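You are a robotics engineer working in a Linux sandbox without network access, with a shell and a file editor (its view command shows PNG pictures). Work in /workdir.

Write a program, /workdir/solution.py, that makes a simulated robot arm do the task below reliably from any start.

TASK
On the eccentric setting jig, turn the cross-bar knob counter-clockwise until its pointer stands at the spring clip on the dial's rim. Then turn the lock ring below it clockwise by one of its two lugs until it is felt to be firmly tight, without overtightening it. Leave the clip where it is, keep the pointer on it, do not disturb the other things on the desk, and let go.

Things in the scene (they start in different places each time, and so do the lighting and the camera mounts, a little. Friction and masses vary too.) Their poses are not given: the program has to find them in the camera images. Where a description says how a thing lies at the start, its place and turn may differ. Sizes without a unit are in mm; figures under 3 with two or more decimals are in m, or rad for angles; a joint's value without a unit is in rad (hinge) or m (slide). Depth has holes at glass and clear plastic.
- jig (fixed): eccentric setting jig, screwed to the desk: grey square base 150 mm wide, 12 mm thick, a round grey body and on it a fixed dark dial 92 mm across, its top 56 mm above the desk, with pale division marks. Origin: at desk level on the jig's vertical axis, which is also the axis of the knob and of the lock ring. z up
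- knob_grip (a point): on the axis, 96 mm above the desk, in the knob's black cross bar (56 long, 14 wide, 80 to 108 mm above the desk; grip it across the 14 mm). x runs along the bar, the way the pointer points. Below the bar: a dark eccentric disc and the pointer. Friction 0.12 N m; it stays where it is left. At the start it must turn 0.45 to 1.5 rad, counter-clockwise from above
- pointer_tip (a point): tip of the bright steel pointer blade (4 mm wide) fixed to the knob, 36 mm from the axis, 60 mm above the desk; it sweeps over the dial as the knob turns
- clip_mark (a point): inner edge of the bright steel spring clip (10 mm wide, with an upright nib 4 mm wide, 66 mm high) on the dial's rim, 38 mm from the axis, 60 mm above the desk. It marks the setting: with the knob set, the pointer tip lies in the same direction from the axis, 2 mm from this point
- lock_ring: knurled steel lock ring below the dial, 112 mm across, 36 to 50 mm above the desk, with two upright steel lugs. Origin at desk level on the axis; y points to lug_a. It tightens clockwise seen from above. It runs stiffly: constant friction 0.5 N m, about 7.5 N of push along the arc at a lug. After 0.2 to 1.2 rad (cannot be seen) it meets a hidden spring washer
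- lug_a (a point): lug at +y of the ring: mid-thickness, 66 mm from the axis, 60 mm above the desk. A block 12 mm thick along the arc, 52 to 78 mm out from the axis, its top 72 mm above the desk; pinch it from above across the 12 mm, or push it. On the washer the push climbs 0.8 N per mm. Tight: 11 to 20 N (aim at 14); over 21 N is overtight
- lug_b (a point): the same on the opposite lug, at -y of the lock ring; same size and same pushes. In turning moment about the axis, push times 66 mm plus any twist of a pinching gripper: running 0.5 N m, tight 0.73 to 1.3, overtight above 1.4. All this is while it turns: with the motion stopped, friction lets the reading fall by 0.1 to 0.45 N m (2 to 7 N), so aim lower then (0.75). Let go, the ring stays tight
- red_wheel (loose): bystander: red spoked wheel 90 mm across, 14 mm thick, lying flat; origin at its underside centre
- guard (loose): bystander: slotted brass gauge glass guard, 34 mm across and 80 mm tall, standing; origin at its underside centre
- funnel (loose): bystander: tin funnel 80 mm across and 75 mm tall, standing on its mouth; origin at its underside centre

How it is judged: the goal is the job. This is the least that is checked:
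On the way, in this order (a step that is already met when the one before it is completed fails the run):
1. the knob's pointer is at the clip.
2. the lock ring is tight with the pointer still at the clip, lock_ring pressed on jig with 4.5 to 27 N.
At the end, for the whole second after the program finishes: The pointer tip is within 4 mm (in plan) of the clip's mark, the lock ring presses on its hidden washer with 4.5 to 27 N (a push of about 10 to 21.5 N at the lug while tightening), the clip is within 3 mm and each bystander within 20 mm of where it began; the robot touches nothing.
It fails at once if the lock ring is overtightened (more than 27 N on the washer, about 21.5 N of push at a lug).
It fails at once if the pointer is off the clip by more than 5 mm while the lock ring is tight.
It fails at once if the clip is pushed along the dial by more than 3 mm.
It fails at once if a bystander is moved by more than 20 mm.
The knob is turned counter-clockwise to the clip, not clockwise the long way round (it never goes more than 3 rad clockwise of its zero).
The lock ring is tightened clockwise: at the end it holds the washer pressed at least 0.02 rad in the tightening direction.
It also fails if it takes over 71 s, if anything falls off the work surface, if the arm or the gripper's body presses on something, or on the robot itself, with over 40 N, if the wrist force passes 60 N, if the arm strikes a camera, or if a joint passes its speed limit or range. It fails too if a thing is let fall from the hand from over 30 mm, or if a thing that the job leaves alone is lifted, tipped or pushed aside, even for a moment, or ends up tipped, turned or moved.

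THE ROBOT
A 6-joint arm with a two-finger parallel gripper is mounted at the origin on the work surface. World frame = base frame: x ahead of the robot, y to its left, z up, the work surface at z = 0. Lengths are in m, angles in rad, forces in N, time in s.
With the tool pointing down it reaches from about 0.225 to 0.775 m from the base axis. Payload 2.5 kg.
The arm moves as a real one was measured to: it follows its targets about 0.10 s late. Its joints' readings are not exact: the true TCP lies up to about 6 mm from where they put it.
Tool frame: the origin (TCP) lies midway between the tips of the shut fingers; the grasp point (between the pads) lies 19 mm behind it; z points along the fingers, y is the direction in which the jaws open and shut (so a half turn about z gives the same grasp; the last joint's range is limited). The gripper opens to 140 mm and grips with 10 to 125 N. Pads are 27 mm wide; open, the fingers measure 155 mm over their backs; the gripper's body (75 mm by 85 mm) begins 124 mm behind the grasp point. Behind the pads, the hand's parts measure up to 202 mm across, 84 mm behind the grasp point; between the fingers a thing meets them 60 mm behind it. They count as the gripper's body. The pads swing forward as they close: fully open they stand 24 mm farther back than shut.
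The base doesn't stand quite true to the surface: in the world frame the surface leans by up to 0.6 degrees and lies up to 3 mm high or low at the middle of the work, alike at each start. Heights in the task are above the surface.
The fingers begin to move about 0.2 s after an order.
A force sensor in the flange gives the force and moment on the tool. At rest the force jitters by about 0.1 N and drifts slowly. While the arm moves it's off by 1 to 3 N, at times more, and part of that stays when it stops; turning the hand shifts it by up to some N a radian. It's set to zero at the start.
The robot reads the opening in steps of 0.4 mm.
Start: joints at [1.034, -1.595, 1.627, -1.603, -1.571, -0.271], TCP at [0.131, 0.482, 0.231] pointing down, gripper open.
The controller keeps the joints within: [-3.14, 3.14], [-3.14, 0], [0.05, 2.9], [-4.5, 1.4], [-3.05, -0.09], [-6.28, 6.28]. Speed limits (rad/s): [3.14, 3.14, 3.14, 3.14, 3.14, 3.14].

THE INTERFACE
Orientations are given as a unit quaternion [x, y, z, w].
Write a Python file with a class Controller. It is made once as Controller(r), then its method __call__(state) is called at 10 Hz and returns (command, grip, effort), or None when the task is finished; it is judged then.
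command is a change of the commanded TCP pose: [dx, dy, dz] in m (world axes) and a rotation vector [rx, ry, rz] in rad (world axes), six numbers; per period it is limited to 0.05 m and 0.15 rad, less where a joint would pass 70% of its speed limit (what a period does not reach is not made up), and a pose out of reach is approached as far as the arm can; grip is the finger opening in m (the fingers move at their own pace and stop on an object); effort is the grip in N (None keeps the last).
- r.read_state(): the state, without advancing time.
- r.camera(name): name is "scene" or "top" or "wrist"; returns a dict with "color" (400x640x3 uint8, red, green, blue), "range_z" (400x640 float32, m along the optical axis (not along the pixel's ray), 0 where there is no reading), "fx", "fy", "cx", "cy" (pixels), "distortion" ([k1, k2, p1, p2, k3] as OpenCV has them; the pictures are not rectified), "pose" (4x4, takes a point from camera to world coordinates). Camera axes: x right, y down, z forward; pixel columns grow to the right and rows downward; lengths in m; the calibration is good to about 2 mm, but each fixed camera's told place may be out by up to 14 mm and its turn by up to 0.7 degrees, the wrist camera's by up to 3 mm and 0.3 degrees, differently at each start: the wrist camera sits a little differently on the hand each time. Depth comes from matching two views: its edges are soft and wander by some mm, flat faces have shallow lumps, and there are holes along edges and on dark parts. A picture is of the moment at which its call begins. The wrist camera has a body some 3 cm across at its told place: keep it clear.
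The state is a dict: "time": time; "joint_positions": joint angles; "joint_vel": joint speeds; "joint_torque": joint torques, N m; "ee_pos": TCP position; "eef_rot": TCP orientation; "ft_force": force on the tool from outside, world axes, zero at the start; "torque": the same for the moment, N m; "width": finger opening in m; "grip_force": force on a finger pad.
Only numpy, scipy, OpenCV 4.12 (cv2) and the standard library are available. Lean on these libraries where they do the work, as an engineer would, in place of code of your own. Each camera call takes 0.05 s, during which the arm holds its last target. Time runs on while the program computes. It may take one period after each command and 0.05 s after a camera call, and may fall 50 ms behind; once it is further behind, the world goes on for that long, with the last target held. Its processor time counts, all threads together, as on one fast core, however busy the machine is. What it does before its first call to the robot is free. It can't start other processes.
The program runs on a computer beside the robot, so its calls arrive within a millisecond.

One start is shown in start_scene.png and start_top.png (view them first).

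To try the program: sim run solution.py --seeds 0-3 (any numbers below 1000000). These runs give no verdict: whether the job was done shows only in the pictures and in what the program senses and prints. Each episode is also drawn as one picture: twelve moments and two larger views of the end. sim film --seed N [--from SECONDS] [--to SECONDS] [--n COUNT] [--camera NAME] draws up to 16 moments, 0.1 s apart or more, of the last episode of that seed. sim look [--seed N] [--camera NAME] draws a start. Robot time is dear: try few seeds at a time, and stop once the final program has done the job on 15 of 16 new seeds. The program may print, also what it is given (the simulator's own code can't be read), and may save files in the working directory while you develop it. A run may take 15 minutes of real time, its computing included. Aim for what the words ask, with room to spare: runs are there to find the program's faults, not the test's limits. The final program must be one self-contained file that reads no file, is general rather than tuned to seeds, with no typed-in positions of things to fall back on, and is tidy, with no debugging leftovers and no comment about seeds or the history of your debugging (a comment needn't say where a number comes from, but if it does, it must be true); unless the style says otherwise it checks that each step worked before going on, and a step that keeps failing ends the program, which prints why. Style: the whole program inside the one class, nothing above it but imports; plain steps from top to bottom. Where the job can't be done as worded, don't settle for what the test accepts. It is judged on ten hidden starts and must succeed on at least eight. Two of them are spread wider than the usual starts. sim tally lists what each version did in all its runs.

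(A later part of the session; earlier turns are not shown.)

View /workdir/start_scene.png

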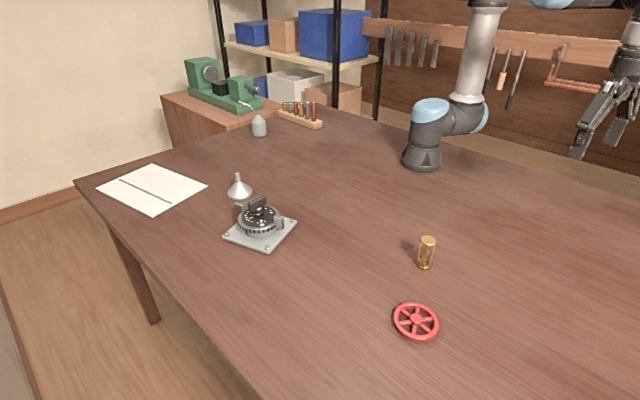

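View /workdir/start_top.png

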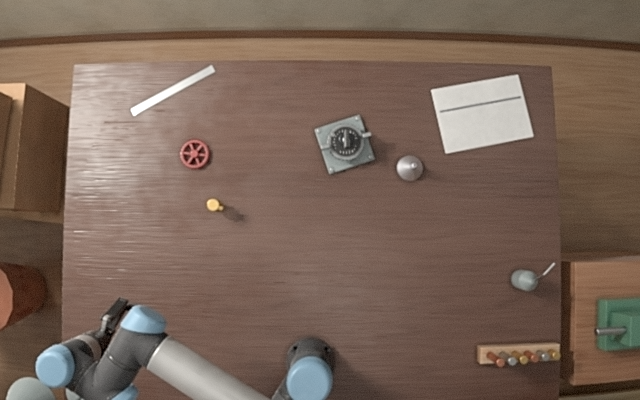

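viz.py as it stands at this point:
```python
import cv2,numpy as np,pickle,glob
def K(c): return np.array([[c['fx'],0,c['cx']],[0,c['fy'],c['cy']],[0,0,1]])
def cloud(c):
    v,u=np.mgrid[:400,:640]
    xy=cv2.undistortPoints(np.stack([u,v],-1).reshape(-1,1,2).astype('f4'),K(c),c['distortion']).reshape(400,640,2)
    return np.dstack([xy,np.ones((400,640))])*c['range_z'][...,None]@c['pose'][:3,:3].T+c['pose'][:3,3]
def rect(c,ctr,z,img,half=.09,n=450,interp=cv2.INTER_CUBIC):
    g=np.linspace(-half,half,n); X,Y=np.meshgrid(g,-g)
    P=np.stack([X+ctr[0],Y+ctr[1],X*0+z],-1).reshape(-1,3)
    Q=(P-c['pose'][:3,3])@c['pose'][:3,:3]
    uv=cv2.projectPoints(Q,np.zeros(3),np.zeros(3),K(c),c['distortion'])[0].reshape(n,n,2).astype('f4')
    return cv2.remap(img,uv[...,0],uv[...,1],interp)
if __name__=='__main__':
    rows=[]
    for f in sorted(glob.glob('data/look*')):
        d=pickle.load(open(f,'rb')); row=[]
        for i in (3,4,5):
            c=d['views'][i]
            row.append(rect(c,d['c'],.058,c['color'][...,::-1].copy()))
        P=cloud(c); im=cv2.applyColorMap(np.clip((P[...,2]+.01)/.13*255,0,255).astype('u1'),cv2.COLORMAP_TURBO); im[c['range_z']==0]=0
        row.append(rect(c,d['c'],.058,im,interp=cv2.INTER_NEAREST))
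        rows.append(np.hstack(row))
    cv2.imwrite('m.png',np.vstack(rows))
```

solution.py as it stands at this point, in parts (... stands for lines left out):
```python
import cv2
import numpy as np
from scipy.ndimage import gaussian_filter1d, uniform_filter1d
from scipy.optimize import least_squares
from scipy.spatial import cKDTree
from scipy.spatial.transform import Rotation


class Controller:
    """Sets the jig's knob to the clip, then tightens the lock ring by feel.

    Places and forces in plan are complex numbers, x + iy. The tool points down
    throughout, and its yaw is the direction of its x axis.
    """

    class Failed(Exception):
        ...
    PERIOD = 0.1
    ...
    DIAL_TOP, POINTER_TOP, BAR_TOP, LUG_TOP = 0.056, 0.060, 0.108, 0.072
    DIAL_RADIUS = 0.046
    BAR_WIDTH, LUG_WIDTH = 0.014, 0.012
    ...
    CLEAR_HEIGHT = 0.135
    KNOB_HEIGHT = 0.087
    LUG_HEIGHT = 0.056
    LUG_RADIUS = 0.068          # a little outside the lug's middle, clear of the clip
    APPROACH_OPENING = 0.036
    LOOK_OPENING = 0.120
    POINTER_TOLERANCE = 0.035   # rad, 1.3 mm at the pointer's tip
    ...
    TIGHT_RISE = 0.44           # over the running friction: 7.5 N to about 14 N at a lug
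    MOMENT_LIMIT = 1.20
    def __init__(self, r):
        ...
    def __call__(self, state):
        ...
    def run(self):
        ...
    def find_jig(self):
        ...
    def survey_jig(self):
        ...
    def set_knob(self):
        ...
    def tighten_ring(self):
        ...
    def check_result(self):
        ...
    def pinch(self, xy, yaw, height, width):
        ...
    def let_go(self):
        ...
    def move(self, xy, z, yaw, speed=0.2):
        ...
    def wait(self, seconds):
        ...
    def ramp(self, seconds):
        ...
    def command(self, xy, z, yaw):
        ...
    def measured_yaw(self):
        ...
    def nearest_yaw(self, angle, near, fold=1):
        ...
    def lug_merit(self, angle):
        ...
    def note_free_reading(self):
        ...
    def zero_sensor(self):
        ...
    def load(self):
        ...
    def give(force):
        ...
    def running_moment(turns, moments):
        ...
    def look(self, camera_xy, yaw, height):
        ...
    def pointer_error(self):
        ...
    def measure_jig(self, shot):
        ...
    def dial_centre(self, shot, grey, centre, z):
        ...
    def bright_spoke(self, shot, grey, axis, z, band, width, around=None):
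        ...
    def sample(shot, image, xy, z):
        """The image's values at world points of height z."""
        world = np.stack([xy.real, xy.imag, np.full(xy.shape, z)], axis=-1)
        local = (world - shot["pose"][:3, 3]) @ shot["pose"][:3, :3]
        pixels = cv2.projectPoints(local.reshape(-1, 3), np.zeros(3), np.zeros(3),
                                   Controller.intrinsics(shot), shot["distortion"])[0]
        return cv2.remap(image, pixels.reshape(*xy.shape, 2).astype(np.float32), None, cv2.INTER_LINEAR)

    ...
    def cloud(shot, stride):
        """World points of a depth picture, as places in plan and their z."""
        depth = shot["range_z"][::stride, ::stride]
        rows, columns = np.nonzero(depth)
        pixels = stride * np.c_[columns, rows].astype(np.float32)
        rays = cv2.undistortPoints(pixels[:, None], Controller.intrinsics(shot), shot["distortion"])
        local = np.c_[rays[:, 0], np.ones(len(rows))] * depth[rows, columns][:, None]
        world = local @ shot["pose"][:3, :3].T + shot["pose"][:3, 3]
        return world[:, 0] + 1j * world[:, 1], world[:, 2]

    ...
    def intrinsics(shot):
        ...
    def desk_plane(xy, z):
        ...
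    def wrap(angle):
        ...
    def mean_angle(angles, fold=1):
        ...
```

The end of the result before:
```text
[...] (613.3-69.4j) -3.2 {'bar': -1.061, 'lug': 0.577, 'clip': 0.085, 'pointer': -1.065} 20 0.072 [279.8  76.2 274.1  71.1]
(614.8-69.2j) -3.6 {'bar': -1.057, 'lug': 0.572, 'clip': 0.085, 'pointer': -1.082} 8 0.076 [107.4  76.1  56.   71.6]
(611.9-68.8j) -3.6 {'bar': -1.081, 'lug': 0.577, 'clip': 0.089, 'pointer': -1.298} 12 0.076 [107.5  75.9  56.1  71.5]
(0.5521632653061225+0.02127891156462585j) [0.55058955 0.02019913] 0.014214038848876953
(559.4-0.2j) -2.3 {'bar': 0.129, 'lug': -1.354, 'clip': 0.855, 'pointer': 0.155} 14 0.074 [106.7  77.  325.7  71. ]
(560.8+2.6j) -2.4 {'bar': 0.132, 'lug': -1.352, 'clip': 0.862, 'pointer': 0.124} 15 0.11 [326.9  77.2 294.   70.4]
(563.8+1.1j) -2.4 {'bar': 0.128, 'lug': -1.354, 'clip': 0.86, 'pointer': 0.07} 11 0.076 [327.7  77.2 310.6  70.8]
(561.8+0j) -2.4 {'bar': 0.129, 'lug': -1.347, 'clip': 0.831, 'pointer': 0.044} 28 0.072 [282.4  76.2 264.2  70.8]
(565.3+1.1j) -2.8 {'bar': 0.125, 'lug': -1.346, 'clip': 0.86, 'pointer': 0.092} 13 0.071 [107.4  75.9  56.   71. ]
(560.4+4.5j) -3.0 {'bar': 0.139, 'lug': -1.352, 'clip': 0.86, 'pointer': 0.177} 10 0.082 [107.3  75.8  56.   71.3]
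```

```bash
cd /workdir; cat > mk.sh <<'E'
sed 's/^class Controller:/class Base:/; s/Controller\.intrinsics/Base.intrinsics/' solution.py > dev.py
cat >> dev.py <<'F'

import pickle,time
class Controller(Base):
    def __init__(s,r):
        super().__init__(r); s.log=[]; s.views=[]
    def measure_jig(s,shot):
        m=super().measure_jig(shot); s.views.append((shot,m,s.axis))
        if m: print(round(s.state['time'],1),np.round(m['axis']*1000,1),{k:round(float(m[k]),3) for k in m if k not in('axis','obstacles')})
        return m
    def __call__(s,st):
        o=super().__call__(st)
        g=s.steps; names=[]
        while g is not None and g.gi_frame is not None:
            names.append(g.gi_code.co_name); g=g.gi_yieldfrom
        try: ld=s.load()
        except AttributeError: ld=(0j,0.)
        s.log.append(dict(st,xy=s.xy,z=s.z,yaw=s.yaw,ph='/'.join(names[1:]),ld=ld,axis=s.axis,myaw=s.measured_yaw()))
        if o is None: pickle.dump(dict(log=s.log,views=s.views),open('/workdir/data/run_%d.pkl'%time.time_ns(),'wb'))
        return o
F
E
cat > show.py <<'E'
import pickle,glob,sys,numpy as np
d=pickle.load(open(sorted(glob.glob('data/run*'))[int(sys.argv[1])],'rb'))
for l in d['log']:
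    if not any(k in l['ph'] for k in sys.argv[2:]) or 'look' in l['ph'] or 'pinch/move' in l['ph']: continue
    F,T=l['ld']; a=l['xy']-l['axis']; Ft=F*np.exp(-1j*l['yaw']); e=(complex(*l['ee_pos'][:2])-l['xy'])*1000
    print(f"{l['time']:5.1f} {l['ph']:28s} r{abs(a)*1000:5.1f} z{l['z']*1000:4.0f} yaw{l['yaw']:6.3f} w{l['width']*1000:5.1f} g{l['grip_force']:5.1f} Fx{Ft.real:6.1f} Fy{Ft.imag:6.1f} Fz{l['ft_force'][2]:6.1f} T{T:6.2f} M{T+(np.conj(a)*F).imag:6.2f} e{abs(e):4.1f}")
E
sh mk.sh; sim run dev.py --seeds 0; python3 show.py -1 set_knob tighten
```

```text
seed 0: ran (30.3 s)
  peaks (forces smoothed over 0.04 s; joint_speed as a share of its limit): {'wrist_N': 6.8, 'joint_speed': 0.53}
  printed:
    4.6 (612.2-72.4j) {'desk': -0.002, 'bar': -1.026, 'lug': 0.569, 'clip': 0.087, 'pointer': -1.134}
    8.2 (614.8-68.7j) {'desk': -0.004, 'bar': -1.053, 'lug': 0.574, 'clip': 0.089, 'pointer': -1.202}
    Jig at (0.613, -0.071), knob to turn 1.13 rad
    16.3 (611.6-70.2j) {'desk': -0.003, 'bar': 0.082, 'lug': 0.575, 'clip': 0.085, 'pointer': 0.105}
    Pointer +0.020 rad from the clip
    Ring turned 0.50 rad: 0.52 N m running, 0.97 N m tight
    28.9 (611.6-70.2j) {'desk': -0.003, 'bar': 0.093, 'lug': 0.101, 'clip': 0.083, 'pointer': 0.105}
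    Done: ring tight, pointer +0.022 rad from the clip
seed 0 drawn, picture: /workdir/pics/film_6_0.png
1 run
  9.0 set_knob/pinch/wait          r  0.0 z 132 yaw-1.040 w 35.9 g  0.0 Fx   0.0 Fy   0.0 Fz   0.5 T  0.00 M  0.00 e 4.9
  9.1 set_knob/pinch/wait          r  0.0 z 132 yaw-1.040 w 35.9 g  0.0 Fx   0.0 Fy   0.0 Fz  -0.2 T  0.00 M  0.00 e 0.6
  9.2 set_knob/pinch               r  0.0 z 131 yaw-1.040 w 35.9 g  0.0 Fx   0.0 Fy   0.0 Fz  -0.1 T  0.00 M  0.00 e 0.0
  9.3 set_knob/pinch               r  0.0 z 129 yaw-1.040 w 35.9 g  0.0 Fx   0.0 Fy   0.0 Fz   0.2 T  0.00 M  0.00 e 0.0
  9.4 set_knob/pinch               r  0.0 z 126 yaw-1.040 w 35.9 g  0.0 Fx   0.0 Fy   0.0 Fz   0.4 T  0.00 M  0.00 e 0.0
  9.5 set_knob/pinch               r  0.0 z 122 yaw-1.040 w 35.9 g  0.0 Fx   0.0 Fy   0.0 Fz   0.2 T  0.00 M  0.00 e 0.1
  9.6 set_knob/pinch               r  0.0 z 117 yaw-1.040 w 35.9 g  0.0 Fx   0.0 Fy   0.0 Fz   1.1 T  0.00 M  0.00 e 0.1
  9.7 set_knob/pinch               r  0.0 z 111 yaw-1.040 w 35.9 g  0.0 Fx   0.0 Fy   0.0 Fz   0.4 T  0.00 M  0.00 e 0.0
  9.8 set_knob/pinch               r  0.0 z 105 yaw-1.040 w 35.9 g  0.0 Fx   0.0 Fy   0.0 Fz   0.6 T  0.00 M  0.00 e 0.0
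  9.9 set_knob/pinch               r  0.0 z  99 yaw-1.040 w 35.9 g  0.0 Fx   0.0 Fy   0.0 Fz   0.3 T  0.00 M  0.00 e 0.0
 10.0 set_knob/pinch               r  0.0 z  94 yaw-1.040 w 35.9 g  0.0 Fx   0.0 Fy   0.0 Fz  -0.0 T  0.00 M  0.00 e 0.0
 10.1 set_knob/pinch               r  0.0 z  90 yaw-1.040 w 35.9 g  0.0 Fx   0.0 Fy   0.0 Fz   0.7 T  0.00 M  0.00 e 0.0
 10.2 set_knob/pinch               r  0.0 z  87 yaw-1.040 w 35.9 g  0.0 Fx   0.0 Fy   0.0 Fz  -0.1 T  0.00 M  0.00 e 0.0
 10.3 set_knob/pinch               r  0.0 z  85 yaw-1.040 w 35.9 g  0.0 Fx   0.0 Fy   0.0 Fz   0.6 T  0.00 M  0.00 e 0.0
 10.4 set_knob/pinch               r  0.0 z  84 yaw-1.040 w 35.9 g  0.0 Fx   0.0 Fy   0.0 Fz   0.3 T  0.00 M  0.00 e 0.0
 10.5 set_knob/pinch/wait          r  0.0 z  84 yaw-1.040 w 35.9 g  0.0 Fx   0.0 Fy   0.0 Fz   0.5 T  0.00 M  0.00 e 0.1
 10.6 set_knob/pinch/wait          r  0.0 z  84 yaw-1.040 w 35.9 g  0.0 Fx   0.0 Fy   0.0 Fz   0.6 T  0.00 M  0.00 e 0.0
 10.7 set_knob/pinch/wait          r  0.0 z  84 yaw-1.040 w 35.9 g  0.0 Fx   0.0 Fy   0.0 Fz   0.4 T  0.00 M  0.00 e 0.0
 10.8 set_knob/pinch               r  0.0 z  84 yaw-1.040 w 35.9 g  0.0 Fx   0.0 Fy   0.0 Fz   0.4 T  0.00 M  0.00 e 0.0
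 10.9 set_knob/pinch               r  0.0 z  84 yaw-1.040 w 35.9 g  0.0 Fx  -0.0 Fy   0.1 Fz   0.6 T -0.00 M -0.00 e 0.0
 11.0 set_knob/pinch               r  0.0 z  84 yaw-1.040 w 35.9 g  0.0 Fx   0.1 Fy   0.2 Fz   0.3 T  0.01 M  0.01 e 0.0
 11.1 set_knob/pinch               r  0.1 z  84 yaw-1.040 w 14.0 g 13.7 Fx  -0.2 Fy  -8.0 Fz   8.3 T -0.33 M -0.33 e 0.1
 11.2 set_knob/pinch               r  0.1 z  84 yaw-1.040 w 12.5 g 31.1 Fx  -0.7 Fy  -2.1 Fz   2.9 T -0.08 M -0.08 e 0.0
 11.3 set_knob/pinch               r  0.1 z  84 yaw-1.040 w 12.5 g 31.1 Fx  -0.6 Fy  -1.7 Fz   2.7 T -0.09 M -0.09 e 0.0
 11.4 set_knob/pinch               r  0.2 z  84 yaw-1.040 w 12.5 g 31.1 Fx  -0.6 Fy  -1.7 Fz   2.7 T -0.09 M -0.09 e 0.0
 11.5 set_knob/pinch               r  0.2 z  84 yaw-1.040 w 12.5 g 31.1 Fx  -0.8 Fy  -1.6 Fz   2.4 T -0.09 M -0.09 e 0.0
 11.6 set_knob/pinch               r  0.2 z  84 yaw-1.040 w 12.5 g 31.1 Fx  -0.6 Fy  -1.6 Fz   2.5 T -0.08 M -0.08 e 0.0
 11.7 set_knob/pinch               r  0.2 z  84 yaw-1.040 w 12.5 g 31.1 Fx  -0.6 Fy  -1.6 Fz   2.3 T -0.09 M -0.09 e 0.0
 11.8 set_knob/pinch               r  0.2 z  84 yaw-1.040 w 12.5 g 31.1 Fx  -0.6 Fy  -1.3 Fz   2.6 T -0.09 M -0.09 e 0.0
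 11.9 set_knob/pinch               r  0.2 z  84 yaw-1.040 w 12.5 g 31.1 Fx  -0.5 Fy  -1.4 Fz   2.4 T -0.10 M -0.10 e 0.0
 12.0 set_knob/pinch               r  0.2 z  84 yaw-1.040 w 12.5 g 31.1 Fx  -0.6 Fy  -1.5 Fz   2.6 T -0.09 M -0.09 e 0.0
 12.1 set_knob/pinch               r  0.2 z  84 yaw-1.040 w 12.5 g 31.1 Fx  -0.5 Fy  -1.6 Fz   2.3 T -0.09 M -0.09 e 0.0
 12.2 set_knob                     r  0.2 z  84 yaw-1.034 w 12.5 g 31.1 Fx  -0.6 Fy  -1.4 Fz   2.5 T -0.09 M -0.09 e 0.0
 12.3 set_knob                     r  0.2 z  84 yaw-1.019 w 12.5 g 31.2 Fx  -0.9 Fy  -1.6 Fz   2.3 T -0.12 M -0.12 e 0.0
 12.4 set_knob                     r  0.2 z  84 yaw-0.993 w 12.5 g 31.1 Fx  -1.1 Fy  -1.7 Fz   2.5 T -0.14 M -0.14 e 0.0
 12.5 set_knob                     r  0.2 z  84 yaw-0.957 w 12.5 g 31.2 Fx  -0.7 Fy  -0.9 Fz   2.7 T -0.13 M -0.13 e 0.1
 12.6 set_knob                     r  0.2 z  84 yaw-0.913 w 12.5 g 31.2 Fx  -0.8 Fy  -0.9 Fz   2.9 T -0.13 M -0.13 e 0.1
 12.7 set_knob                     r  0.2 z  84 yaw-0.861 w 12.5 g 31.2 Fx  -0.6 Fy  -1.8 Fz   2.7 T -0.13 M -0.13 e 0.1
 12.8 set_knob                     r  0.2 z  84 yaw-0.801 w 12.5 g 31.2 Fx  -1.3 Fy  -1.6 Fz   2.8 T -0.12 M -0.12 e 0.1
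 12.9 set_knob                     r  0.2 z  84 yaw-0.735 w 12.5 g 31.2 Fx  -1.3 Fy  -2.1 Fz   2.6 T -0.14 M -0.14 e 0.1
 13.0 set_knob                     r  0.2 z  84 yaw-0.664 w 12.5 g 31.2 Fx  -0.9 Fy  -2.2 Fz   3.0 T -0.13 M -0.13 e 0.1
 13.1 set_knob                     r  0.2 z  84 yaw-0.590 w 12.5 g 31.3 Fx  -1.7 Fy  -1.7 Fz   2.5 T -0.12 M -0.12 e 0.1
 13.2 set_knob                     r  0.3 z  84 yaw-0.514 w 12.5 g 31.3 Fx  -1.7 Fy  -2.4 Fz   3.4 T -0.13 M -0.13 e 0.1
 13.3 set_knob                     r  0.3 z  84 yaw-0.437 w 12.5 g 31.3 Fx  -1.3 Fy  -2.5 Fz   2.5 T -0.13 M -0.13 e 0.1
 13.4 set_knob                     r  0.3 z  84 yaw-0.361 w 12.5 g 31.4 Fx  -2.1 Fy  -2.4 Fz   2.9 T -0.12 M -0.12 e 0.2
 13.5 set_knob                     r  0.4 z  84 yaw-0.287 w 12.5 g 31.4 Fx  -2.4 Fy  -2.3 Fz   2.8 T -0.12 M -0.12 e 0.2
 13.6 set_knob                     r  0.4 z  84 yaw-0.216 w 12.5 g 31.4 Fx  -2.2 Fy  -2.6 Fz   2.4 T -0.10 M -0.10 e 0.2
 13.7 set_knob                     r  0.4 z  84 yaw-0.150 w 12.5 g 31.4 Fx  -1.7 Fy  -2.9 Fz   2.0 T -0.10 M -0.10 e 0.2
 13.8 set_knob                     r  0.5 z  84 yaw-0.091 w 12.5 g 31.4 Fx  -2.2 Fy  -3.3 Fz   3.0 T -0.09 M -0.09 e 0.2
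 13.9 set_knob                     r  0.5 z  84 yaw-0.038 w 12.5 g 31.4 Fx  -2.5 Fy  -2.9 Fz   2.4 T -0.08 M -0.08 e 0.2
 14.0 set_knob                     r  0.6 z  84 yaw 0.006 w 12.5 g 31.3 Fx  -1.5 Fy  -2.2 Fz   2.5 T -0.09 M -0.09 e 0.3
 14.1 set_knob                     r  0.6 z  84 yaw 0.042 w 12.5 g 31.3 Fx  -1.7 Fy  -2.5 Fz   2.6 T -0.07 M -0.07 e 0.3
 14.2 set_knob                     r  0.6 z  84 yaw 0.067 w 12.5 g 31.3 Fx  -1.4 Fy  -2.7 Fz   1.7 T -0.08 M -0.08 e 0.3
 14.3 set_knob                     r  0.6 z  84 yaw 0.083 w 12.5 g 31.3 Fx  -1.1 Fy  -2.6 Fz   1.7 T -0.06 M -0.06 e 0.3
 14.4 set_knob                     r  0.7 z  84 yaw 0.088 w 12.5 g 31.2 Fx  -0.8 Fy  -3.3 Fz   1.4 T -0.05 M -0.05 e 0.3
 14.5 set_knob/wait                r  0.7 z  84 yaw 0.088 w 12.5 g 31.3 Fx  -1.0 Fy  -2.5 Fz   1.7 T -0.06 M -0.06 e 0.3
 14.6 set_knob/wait                r  0.7 z  84 yaw 0.088 w 12.5 g 31.3 Fx  -1.0 Fy  -2.5 Fz   1.5 T -0.06 M -0.06 e 0.3
 14.7 set_knob/wait                r  0.7 z  84 yaw 0.088 w 12.5 g 31.3 Fx  -1.0 Fy  -2.8 Fz   1.5 T -0.04 M -0.04 e 0.3
 14.8 set_knob/let_go/wait         r  0.7 z  84 yaw 0.088 w 12.5 g 31.3 Fx  -1.2 Fy  -2.8 Fz   1.3 T -0.05 M -0.05 e 0.3
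 14.9 set_knob/let_go/wait         r  0.7 z  84 yaw 0.088 w 12.5 g 31.3 Fx  -1.2 Fy  -2.7 Fz   1.4 T -0.05 M -0.05 e 0.3
 15.0 set_knob/let_go/wait         r  0.7 z  84 yaw 0.088 w 12.5 g 31.3 Fx  -1.1 Fy  -2.7 Fz   1.3 T -0.06 M -0.06 e 0.3
 15.1 set_knob/let_go/move         r  0.7 z  89 yaw 0.088 w 34.4 g  0.0 Fx   0.2 Fy  -0.4 Fz   0.3 T  0.07 M  0.07 e 0.0
 15.2 set_knob/let_go/move         r  0.7 z 101 yaw 0.088 w 35.9 g  0.0 Fx  -0.0 Fy  -0.9 Fz  -0.4 T  0.07 M  0.07 e 0.1
 15.3 set_knob/let_go/move         r  0.7 z 115 yaw 0.088 w 35.9 g  0.0 Fx  -0.2 Fy  -0.6 Fz  -1.7 T  0.07 M  0.07 e 0.2
 15.4 set_knob/let_go/move         r  0.7 z 127 yaw 0.088 w 35.9 g  0.0 Fx   0.1 Fy  -0.7 Fz  -0.5 T  0.07 M  0.07 e 0.1
 15.5 set_knob/let_go/move         r  0.7 z 132 yaw 0.088 w 35.9 g  0.0 Fx   0.3 Fy  -0.9 Fz   0.2 T  0.08 M  0.08 e 0.1
 16.9 tighten_ring/pinch/wait      r 68.0 z 132 yaw 0.572 w 47.6 g  0.0 Fx  -0.2 Fy  -0.8 Fz   0.3 T  0.11 M  0.16 e 4.0
 16.9 tighten_ring/pinch/wait      r 68.0 z 132 yaw 0.572 w 35.9 g  0.0 Fx  -0.4 Fy  -1.0 Fz  -0.4 T  0.12 M  0.19 e 0.6
 17.1 tighten_ring/pinch/wait      r 68.0 z 132 yaw 0.572 w 35.9 g  0.0 Fx   0.2 Fy  -0.9 Fz   0.2 T  0.11 M  0.17 e 0.1
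 17.1 tighten_ring/pinch           r 68.0 z 132 yaw 0.572 w 35.9 g  0.0 Fx  -0.0 Fy  -0.7 Fz   0.1 T  0.13 M  0.17 e 0.0
 17.2 tighten_ring/pinch           r 68.0 z 130 yaw 0.572 w 35.9 g  0.0 Fx  -0.0 Fy  -0.4 Fz   0.2 T  0.11 M  0.15 e 0.0
 17.4 tighten_ring/pinch           r 68.0 z 128 yaw 0.572 w 35.9 g  0.0 Fx   0.2 Fy  -0.9 Fz  -0.0 T  0.11 M  0.17 e 0.0
 17.4 tighten_ring/pinch           r 68.0 z 124 yaw 0.572 w 35.9 g  0.0 Fx  -0.5 Fy  -0.8 Fz   0.0 T  0.11 M  0.16 e 0.0
 17.6 tighten_ring/pinch           r 68.0 z 120 yaw 0.572 w 35.9 g  0.0 Fx   0.0 Fy  -0.4 Fz  -0.4 T  0.10 M  0.13 e 0.0
 17.6 tighten_ring/pinch           r 68.0 z 116 yaw 0.572 w 35.9 g  0.0 Fx  -0.1 Fy  -0.5 Fz  -0.2 T  0.11 M  0.15 e 0.0
 17.8 tighten_ring/pinch           r 68.0 z 110 yaw 0.572 w 35.9 g  0.0 Fx  -0.3 Fy  -0.2 Fz   0.4 T  0.12 M  0.14 e 0.0
 17.9 tighten_ring/pinch           r 68.0 z 105 yaw 0.572 w 35.9 g  0.0 Fx   0.3 Fy  -0.2 Fz  -0.0 T  0.12 M  0.13 e 0.0
 17.9 tighten_ring/pinch           r 68.0 z  99 yaw 0.572 w 35.9 g  0.0 Fx   0.2 Fy   0.1 Fz   1.0 T  0.11 M  0.11 e 0.0
 18.1 tighten_ring/pinch           r 68.0 z  92 yaw 0.572 w 35.9 g  0.0 Fx  -0.2 Fy  -0.5 Fz   0.7 T  0.10 M  0.14 e 0.0
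 18.1 tighten_ring/pinch           r 68.0 z  86 yaw 0.572 w 35.9 g  0.0 Fx  -0.5 Fy  -0.5 Fz   0.1 T  0.12 M  0.15 e 0.0
 18.2 tighten_ring/pinch           r 68.0 z  80 yaw 0.572 w 35.9 g  0.0 Fx  -1.0 Fy  -0.6 Fz   0.0 T  0.11 M  0.15 e 0.0
 18.4 tighten_ring/pinch           r 68.0 z  75 yaw 0.572 w 35.9 g  0.0 Fx  -0.1 Fy  -0.8 Fz   0.6 T  0.12 M  0.17 e 0.0
 18.4 tighten_ring/pinch           r 68.0 z  69 yaw 0.572 w 35.9 g  0.0 Fx  -0.4 Fy  -0.4 Fz   0.5 T  0.12 M  0.14 e 0.0
 18.6 tighten_ring/pinch           r 68.0 z  65 yaw 0.572 w 35.9 g  0.0 Fx  -0.4 Fy  -0.2 Fz   0.7 T  0.10 M  0.11 e 0.0
 18.6 tighten_ring/pinch           r 68.0 z  61 yaw 0.572 w 35.9 g  0.0 Fx  -0.1 Fy  -0.1 Fz  -0.2 T  0.12 M  0.13 e 0.0
 18.8 tighten_ring/pinch           r 68.0 z  57 yaw 0.572 w 35.9 g  0.0 Fx  -0.3 Fy  -0.7 Fz   0.4 T  0.12 M  0.17 e 0.0
 18.9 tighten_ring/pinch           r 68.0 z  55 yaw 0.572 w 35.9 g  0.0 Fx  -0.1 Fy  -0.5 Fz   0.1 T  0.11 M  0.15 e 0.0
 18.9 tighten_ring/pinch           r 68.0 z  53 yaw 0.572 w 35.9 g  0.0 Fx   0.1 Fy  -0.7 Fz  -0.1 T  0.12 M  0.16 e 0.1
 19.1 tighten_ring/pinch           r 68.0 z  53 yaw 0.572 w 35.9 g  0.0 Fx  -0.1 Fy  -1.0 Fz   0.2 T  0.11 M  0.18 e 0.0
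 19.1 tighten_ring/pinch/wait      r 68.0 z  53 yaw 0.572 w 35.9 g  0.0 Fx  -0.0 Fy  -0.8 Fz   0.2 T  0.12 M  0.17 e 0.0
 19.2 tighten_ring/pinch/wait      r 68.0 z  53 yaw 0.572 w 35.9 g  0.0 Fx  -0.0 Fy  -0.3 Fz   0.3 T  0.11 M  0.13 e 0.0
 19.4 tighten_ring/pinch/wait      r 68.0 z  53 yaw 0.572 w 35.9 g  0.0 Fx  -0.0 Fy  -0.4 Fz   0.2 T  0.12 M  0.14 e 0.0
 19.4 tighten_ring/pinch           r 68.0 z  53 yaw 0.572 w 35.9 g  0.0 Fx   0.0 Fy   0.0 Fz   0.4 T  0.00 M -0.00 e 0.0
 19.6 tighten_ring/pinch           r 68.0 z  53 yaw 0.572 w 35.9 g  0.0 Fx   0.0 Fy  -0.1 Fz   0.0 T  0.02 M  0.03 e 0.0
 19.6 tighten_ring/pinch           r 68.0 z  53 yaw 0.572 w 35.9 g  0.0 Fx   0.1 Fy  -0.1 Fz   0.2 T  0.00 M  0.01 e 0.0
 19.8 tighten_ring/pinch           r 68.0 z  53 yaw 0.572 w 13.6 g  1.9 Fx  -0.7 Fy  -0.3 Fz   2.4 T -0.02 M -0.00 e 0.0
 19.9 tighten_ring/pinch           r 68.0 z  53 yaw 0.572 w 10.2 g 31.5 Fx  -1.4 Fy   2.1 Fz   4.2 T  0.08 M -0.06 e 0.2
 19.9 tighten_ring/pinch           r 68.0 z  53 yaw 0.572 w 10.2 g 31.5 Fx  -1.5 Fy   2.0 Fz   4.3 T  0.08 M -0.06 e 0.2
 20.1 tighten_ring/pinch           r 68.0 z  53 yaw 0.572 w 10.2 g 31.4 Fx  -1.4 Fy   2.0 Fz   4.1 T  0.09 M -0.05 e 0.1
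 20.1 tighten_ring/pinch           r 68.0 z  53 yaw 0.572 w 10.2 g 31.4 Fx  -1.2 Fy   1.6 Fz   4.3 T  0.08 M -0.03 e 0.1
 20.2 tighten_ring/pinch           r 68.0 z  53 yaw 0.572 w 10.2 g 31.4 Fx  -1.2 Fy   1.9 Fz   4.2 T  0.07 M -0.05 e 0.2
 20.4 tighten_ring/pinch           r 68.0 z  53 yaw 0.572 w 10.2 g 31.4 Fx  -1.1 Fy   1.8 Fz   4.1 T  0.09 M -0.03 e 0.1
 20.4 tighten_ring/pinch           r 68.0 z  53 yaw 0.572 w 10.2 g 31.4 Fx  -1.1 Fy   1.8 Fz   4.2 T  0.09 M -0.03 e 0.1
 20.6 tighten_ring/pinch           r 68.0 z  53 yaw 0.572 w 10.2 g 31.4 Fx  -1.2 Fy   1.8 Fz   4.0 T  0.09 M -0.04 e 0.1
 20.6 tighten_ring/pinch           r 68.0 z  53 yaw 0.572 w 10.2 g 31.4 Fx  -1.0 Fy   1.8 Fz   4.1 T  0.09 M -0.04 e 0.1
 20.8 tighten_ring/pinch           r 68.0 z  53 yaw 0.572 w 10.2 g 31.4 Fx  -1.0 Fy   1.6 Fz   4.1 T  0.08 M -0.03 e 0.1
 20.9 tighten_ring                 r 68.0 z  53 yaw 0.562 w 10.2 g 31.4 Fx  -1.2 Fy   1.6 Fz   4.1 T  0.07 M -0.04 e 0.6
 20.9 tighten_ring                 r 68.0 z  53 yaw 0.552 w 10.2 g 31.3 Fx  -0.5 Fy  -0.1 Fz   2.5 T  0.21 M  0.21 e 1.1
 21.1 tighten_ring                 r 68.0 z  53 yaw 0.542 w 10.2 g 31.4 Fx  -0.2 Fy  -1.9 Fz   1.3 T  0.42 M  0.54 e 1.5
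 21.1 tighten_ring                 r 68.0 z  53 yaw 0.532 w 10.2 g 31.4 Fx   0.3 Fy  -1.9 Fz   1.4 T  0.39 M  0.52 e 1.5
 21.2 tighten_ring                 r 68.0 z  53 yaw 0.522 w 10.2 g 31.5 Fx   0.2 Fy  -2.2 Fz   1.6 T  0.40 M  0.54 e 1.5
 21.4 tighten_ring                 r 68.0 z  53 yaw 0.512 w 10.2 g 31.5 Fx  -0.2 Fy  -2.0 Fz   1.7 T  0.39 M  0.53 e 1.5
 21.4 tighten_ring                 r 68.0 z  53 yaw 0.502 w 10.2 g 31.5 Fx   0.0 Fy  -1.9 Fz   1.4 T  0.39 M  0.52 e 1.5
 21.6 tighten_ring                 r 68.0 z  53 yaw 0.492 w 10.2 g 31.5 Fx  -0.3 Fy  -1.4 Fz   1.4 T  0.40 M  0.49 e 1.5
 21.6 tighten_ring                 r 68.0 z  53 yaw 0.482 w 10.2 g 31.5 Fx   0.1 Fy  -1.6 Fz   1.4 T  0.41 M  0.52 e 1.5
 21.8 tighten_ring                 r 68.0 z  53 yaw 0.472 w 10.2 g 31.5 Fx   0.3 Fy  -1.3 Fz   1.5 T  0.40 M  0.49 e 1.5
 21.9 tighten_ring                 r 68.0 z  53 yaw 0.462 w 10.2 g 31.5 Fx   0.2 Fy  -2.2 Fz   2.2 T  0.40 M  0.56 e 1.5
 21.9 tighten_ring                 r 68.0 z  53 yaw 0.452 w 10.2 g 31.6 Fx  -0.4 Fy  -1.9 Fz   2.0 T  0.42 M  0.54 e 1.5
 22.1 tighten_ring                 r 68.0 z  53 yaw 0.442 w 10.2 g 31.6 Fx  -0.6 Fy  -1.9 Fz   2.2 T  0.40 M  0.52 e 1.5
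 22.1 tighten_ring                 r 68.0 z  53 yaw 0.432 w 10.2 g 31.6 Fx  -0.5 Fy  -1.8 Fz   1.7 T  0.41 M  0.53 e 1.5
 22.2 tighten_ring                 r 68.0 z  53 yaw 0.422 w 10.2 g 31.6 Fx  -0.9 Fy  -1.9 Fz   2.1 T  0.41 M  0.54 e 1.5
 22.4 tighten_ring                 r 68.0 z  53 yaw 0.412 w 10.2 g 31.6 Fx  -0.4 Fy  -1.5 Fz   2.2 T  0.41 M  0.52 e 1.5
 22.4 tighten_ring                 r 68.0 z  53 yaw 0.402 w 10.2 g 31.6 Fx  -0.4 Fy  -1.7 Fz   2.5 T  0.40 M  0.52 e 1.5
 22.6 tighten_ring                 r 68.0 z  53 yaw 0.392 w 10.2 g 31.7 Fx  -0.8 Fy  -2.1 Fz   2.0 T  0.40 M  0.54 e 1.5
 22.6 tighten_ring                 r 68.0 z  53 yaw 0.382 w 10.2 g 31.7 Fx  -1.1 Fy  -2.0 Fz   2.6 T  0.42 M  0.55 e 1.5
 22.8 tighten_ring                 r 68.0 z  53 yaw 0.372 w 10.2 g 31.7 Fx  -0.6 Fy  -1.8 Fz   2.5 T  0.41 M  0.53 e 1.5
 22.9 tighten_ring                 r 68.0 z  53 yaw 0.362 w 10.2 g 31.7 Fx  -0.5 Fy  -1.6 Fz   2.7 T  0.41 M  0.52 e 1.5
 22.9 tighten_ring                 r 68.0 z  53 yaw 0.352 w 10.2 g 31.7 Fx  -1.1 Fy  -1.6 Fz   3.0 T  0.41 M  0.52 e 1.5
 23.1 tighten_ring                 r 68.0 z  53 yaw 0.342 w 10.2 g 31.7 Fx  -1.6 Fy  -2.1 Fz   3.5 T  0.40 M  0.54 e 1.5
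 23.1 tighten_ring                 r 68.0 z  53 yaw 0.332 w 10.2 g 31.7 Fx  -1.0 Fy  -1.7 Fz   2.9 T  0.41 M  0.52 e 1.5
 23.2 tighten_ring                 r 68.0 z  53 yaw 0.322 w 10.2 g 31.8 Fx  -1.3 Fy  -1.7 Fz   3.4 T  0.40 M  0.51 e 1.5
 23.4 tighten_ring                 r 68.0 z  53 yaw 0.312 w 10.2 g 31.8 Fx  -1.0 Fy  -1.6 Fz   3.3 T  0.39 M  0.50 e 1.5
 23.4 tighten_ring                 r 68.0 z  53 yaw 0.302 w 10.2 g 31.8 Fx  -1.5 Fy  -1.6 Fz   3.6 T  0.39 M  0.50 e 1.6
 23.6 tighten_ring                 r 68.0 z  53 yaw 0.292 w 10.2 g 31.8 Fx  -1.1 Fy  -1.8 Fz   3.8 T  0.41 M  0.53 e 1.5
 23.6 tighten_ring                 r 68.0 z  53 yaw 0.282 w 10.2 g 31.8 Fx  -1.9 Fy  -2.2 Fz   3.6 T  0.41 M  0.56 e 1.5
 23.8 tighten_ring                 r 68.0 z  53 yaw 0.272 w 10.2 g 31.8 Fx  -1.9 Fy  -1.5 Fz   3.7 T  0.39 M  0.50 e 1.5
 23.9 tighten_ring                 r 68.0 z  53 yaw 0.262 w 10.2 g 31.8 Fx  -1.2 Fy  -1.6 Fz   3.8 T  0.41 M  0.52 e 1.5
 23.9 tighten_ring                 r 68.0 z  53 yaw 0.252 w 10.2 g 31.9 Fx  -1.1 Fy  -1.8 Fz   3.7 T  0.42 M  0.54 e 1.5
 24.1 tighten_ring                 r 68.0 z  53 yaw 0.242 w 10.2 g 31.9 Fx  -1.5 Fy  -1.5 Fz   3.6 T  0.41 M  0.51 e 1.5
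 24.1 tighten_ring                 r 68.0 z  53 yaw 0.232 w 10.2 g 31.9 Fx  -1.5 Fy  -1.8 Fz   4.3 T  0.42 M  0.54 e 1.6
 24.2 tighten_ring                 r 68.0 z  53 yaw 0.222 w 10.2 g 32.0 Fx  -1.1 Fy  -2.1 Fz   4.4 T  0.43 M  0.58 e 1.6
 24.4 tighten_ring                 r 68.0 z  53 yaw 0.212 w 10.2 g 32.0 Fx  -1.5 Fy  -2.5 Fz   4.4 T  0.46 M  0.63 e 1.6
 24.4 tighten_ring                 r 68.0 z  53 yaw 0.202 w 10.2 g 32.1 Fx  -2.2 Fy  -2.7 Fz   4.2 T  0.47 M  0.65 e 1.6
 24.6 tighten_ring                 r 68.0 z  53 yaw 0.192 w 10.2 g 32.2 Fx  -1.6 Fy  -2.4 Fz   4.1 T  0.48 M  0.64 e 1.7
 24.6 tighten_ring                 r 68.1 z  53 yaw 0.182 w 10.2 g 32.2 Fx  -2.1 Fy  -2.5 Fz   4.4 T  0.49 M  0.65 e 1.7
 24.8 tighten_ring                 r 68.1 z  53 yaw 0.172 w 10.2 g 32.3 Fx  -2.3 Fy  -2.8 Fz   4.0 T  0.51 M  0.70 e 1.7
 24.9 tighten_ring                 r 68.1 z  53 yaw 0.167 w 10.2 g 32.3 Fx  -1.6 Fy  -3.2 Fz   3.8 T  0.50 M  0.72 e 1.4
 24.9 tighten_ring                 r 68.1 z  53 yaw 0.162 w 10.2 g 32.4 Fx  -1.5 Fy  -3.3 Fz   3.7 T  0.51 M  0.74 e 1.1
 25.1 tighten_ring                 r 68.1 z  53 yaw 0.157 w 10.2 g 32.4 Fx  -1.4 Fy  -3.6 Fz   3.8 T  0.53 M  0.77 e 1.1
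 25.1 tighten_ring                 r 68.1 z  53 yaw 0.152 w 10.2 g 32.5 Fx  -1.5 Fy  -3.6 Fz   3.7 T  0.52 M  0.77 e 1.1
 25.2 tighten_ring                 r 68.1 z  53 yaw 0.147 w 10.2 g 32.5 Fx  -1.5 Fy  -4.1 Fz   3.9 T  0.52 M  0.80 e 1.2
 25.4 tighten_ring                 r 68.1 z  53 yaw 0.142 w 10.2 g 32.6 Fx  -2.0 Fy  -3.6 Fz   3.9 T  0.53 M  0.77 e 1.2
 25.4 tighten_ring                 r 68.1 z  53 yaw 0.137 w 10.2 g 32.6 Fx  -1.4 Fy  -3.7 Fz   4.0 T  0.54 M  0.79 e 1.2
 25.6 tighten_ring                 r 68.1 z  53 yaw 0.132 w 10.2 g 32.6 Fx  -1.7 Fy  -4.2 Fz   4.1 T  0.55 M  0.83 e 1.2
 25.6 tighten_ring                 r 68.1 z  53 yaw 0.127 w 10.2 g 32.7 Fx  -1.5 Fy  -4.0 Fz   4.1 T  0.55 M  0.82 e 1.2
 25.8 tighten_ring                 r 68.1 z  53 yaw 0.122 w 10.2 g 32.7 Fx  -1.7 Fy  -4.1 Fz   4.7 T  0.57 M  0.84 e 1.2
 25.9 tighten_ring                 r 68.1 z  53 yaw 0.117 w 10.2 g 32.8 Fx  -1.7 Fy  -4.3 Fz   4.3 T  0.58 M  0.87 e 1.2
 25.9 tighten_ring                 r 68.1 z  53 yaw 0.112 w 10.2 g 32.8 Fx  -1.4 Fy  -4.3 Fz   4.5 T  0.57 M  0.86 e 1.3
 26.1 tighten_ring                 r 68.1 z  53 yaw 0.107 w 10.2 g 32.9 Fx  -1.6 Fy  -4.4 Fz   4.6 T  0.57 M  0.87 e 1.3
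 26.1 tighten_ring                 r 68.1 z  53 yaw 0.102 w 10.2 g 32.9 Fx  -1.5 Fy  -4.9 Fz   4.1 T  0.57 M  0.90 e 1.3
 26.2 tighten_ring                 r 68.1 z  53 yaw 0.097 w 10.2 g 33.0 Fx  -1.6 Fy  -4.7 Fz   4.2 T  0.59 M  0.91 e 1.3
 26.4 tighten_ring                 r 68.1 z  53 yaw 0.092 w 10.2 g 33.0 Fx  -1.6 Fy  -5.0 Fz   4.0 T  0.57 M  0.91 e 1.3
 26.4 tighten_ring                 r 68.1 z  53 yaw 0.087 w 10.2 g 33.1 Fx  -1.8 Fy  -5.1 Fz   4.0 T  0.59 M  0.94 e 1.3
 26.6 tighten_ring                 r 68.1 z  53 yaw 0.082 w 10.2 g 33.1 Fx  -1.8 Fy  -5.1 Fz   3.8 T  0.59 M  0.94 e 1.3
 26.6 tighten_ring                 r 68.1 z  53 yaw 0.077 w 10.2 g 33.2 Fx  -1.7 Fy  -5.1 Fz   4.0 T  0.61 M  0.96 e 1.4
 26.8 tighten_ring                 r 68.1 z  53 yaw 0.072 w 10.2 g 33.2 Fx  -1.6 Fy  -5.5 Fz   3.9 T  0.60 M  0.97 e 1.4
 26.9 tighten_ring/wait            r 68.1 z  53 yaw 0.072 w 10.2 g 33.3 Fx  -2.2 Fy  -5.4 Fz   4.1 T  0.61 M  0.98 e 1.0
 26.9 tighten_ring/wait            r 68.1 z  53 yaw 0.072 w 10.2 g 33.3 Fx  -1.8 Fy  -5.5 Fz   4.0 T  0.61 M  0.99 e 0.8
 27.1 tighten_ring/wait            r 68.1 z  53 yaw 0.072 w 10.2 g 33.3 Fx  -1.8 Fy  -5.4 Fz   4.1 T  0.62 M  0.98 e 0.8
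 27.1 tighten_ring/let_go/wait     r 68.1 z  53 yaw 0.072 w 10.2 g 33.4 Fx  -1.6 Fy  -5.4 Fz   4.1 T  0.60 M  0.97 e 0.8
 27.2 tighten_ring/let_go/wait     r 68.1 z  53 yaw 0.072 w 10.2 g 33.4 Fx  -1.5 Fy  -5.5 Fz   3.9 T  0.60 M  0.98 e 0.8
 27.4 tighten_ring/let_go/wait     r 68.1 z  53 yaw 0.072 w 10.2 g 33.4 Fx  -1.6 Fy  -5.6 Fz   3.9 T  0.60 M  0.98 e 0.8
 27.4 tighten_ring/let_go/move     r 68.1 z  56 yaw 0.072 w 32.5 g  0.0 Fx   0.1 Fy  -0.5 Fz   0.2 T -0.05 M -0.02 e 0.0
 27.6 tighten_ring/let_go/move     r 68.1 z  65 yaw 0.072 w 35.9 g  0.0 Fx   0.1 Fy  -0.2 Fz  -0.5 T -0.03 M -0.02 e 0.1
 27.6 tighten_ring/let_go/move     r 68.1 z  77 yaw 0.072 w 35.9 g  0.0 Fx  -0.2 Fy  -0.3 Fz  -0.9 T -0.04 M -0.02 e 0.2
 27.8 tighten_ring/let_go/move     r 68.1 z  92 yaw 0.072 w 35.9 g  0.0 Fx  -0.2 Fy  -0.2 Fz  -0.5 T -0.03 M -0.02 e 0.2
 27.9 tighten_ring/let_go/move     r 68.1 z 108 yaw 0.072 w 35.9 g  0.0 Fx  -0.9 Fy  -0.3 Fz  -0.5 T -0.03 M -0.01 e 0.0
 27.9 tighten_ring/let_go/move     r 68.1 z 120 yaw 0.072 w 35.9 g  0.0 Fx  -0.1 Fy  -0.9 Fz  -0.3 T -0.03 M  0.03 e 0.1
 28.1 tighten_ring/let_go/move     r 68.1 z 129 yaw 0.072 w 35.9 g  0.0 Fx   0.2 Fy  -0.0 Fz   0.3 T -0.04 M -0.03 e 0.2
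 28.1 tighten_ring/let_go/move     r 68.1 z 132 yaw 0.072 w 35.9 g  0.0 Fx   0.7 Fy  -0.0 Fz  -1.2 T -0.02 M -0.02 e 0.2
```

View /workdir/pics/film_6_0.png

```bash
cd /workdir; cat > viz2.py <<'E'
import pickle,glob,sys,cv2,numpy as np
from viz import rect
n=int(sys.argv[1]); fs=sorted(glob.glob('data/run*'))[-n:]
ims=[]
for f in fs:
    d=pickle.load(open(f,'rb'))
    for c,m,a in (d['views'] if n==1 else d['views'][-1:]):
        a=m['axis'] if m else a
        im=rect(c,(a.real,a.imag),(m['desk'] if m else 0)+.06,c['color'][...,::-1].copy(),half=.06,n=400)
        if m:
            for k,col,r0,r1 in(('clip',(0,0,255),.05,.058),('pointer',(0,255,0),.005,.018)):
                p=[(int(199.5+r/.06*199.5*np.cos(m[k])),int(199.5-r/.06*199.5*np.sin(m[k]))) for r in(r0,r1)]
                cv2.line(im,*p,col,1)
        ims.append(im)
while len(ims)%4: ims.append(ims[0]*0)
cv2.imwrite('m.png',np.vstack([np.hstack(ims[i:i+4]) for i in range(0,len(ims),4)]))
E
python3 viz2.py 1
```

View /workdir/m.png

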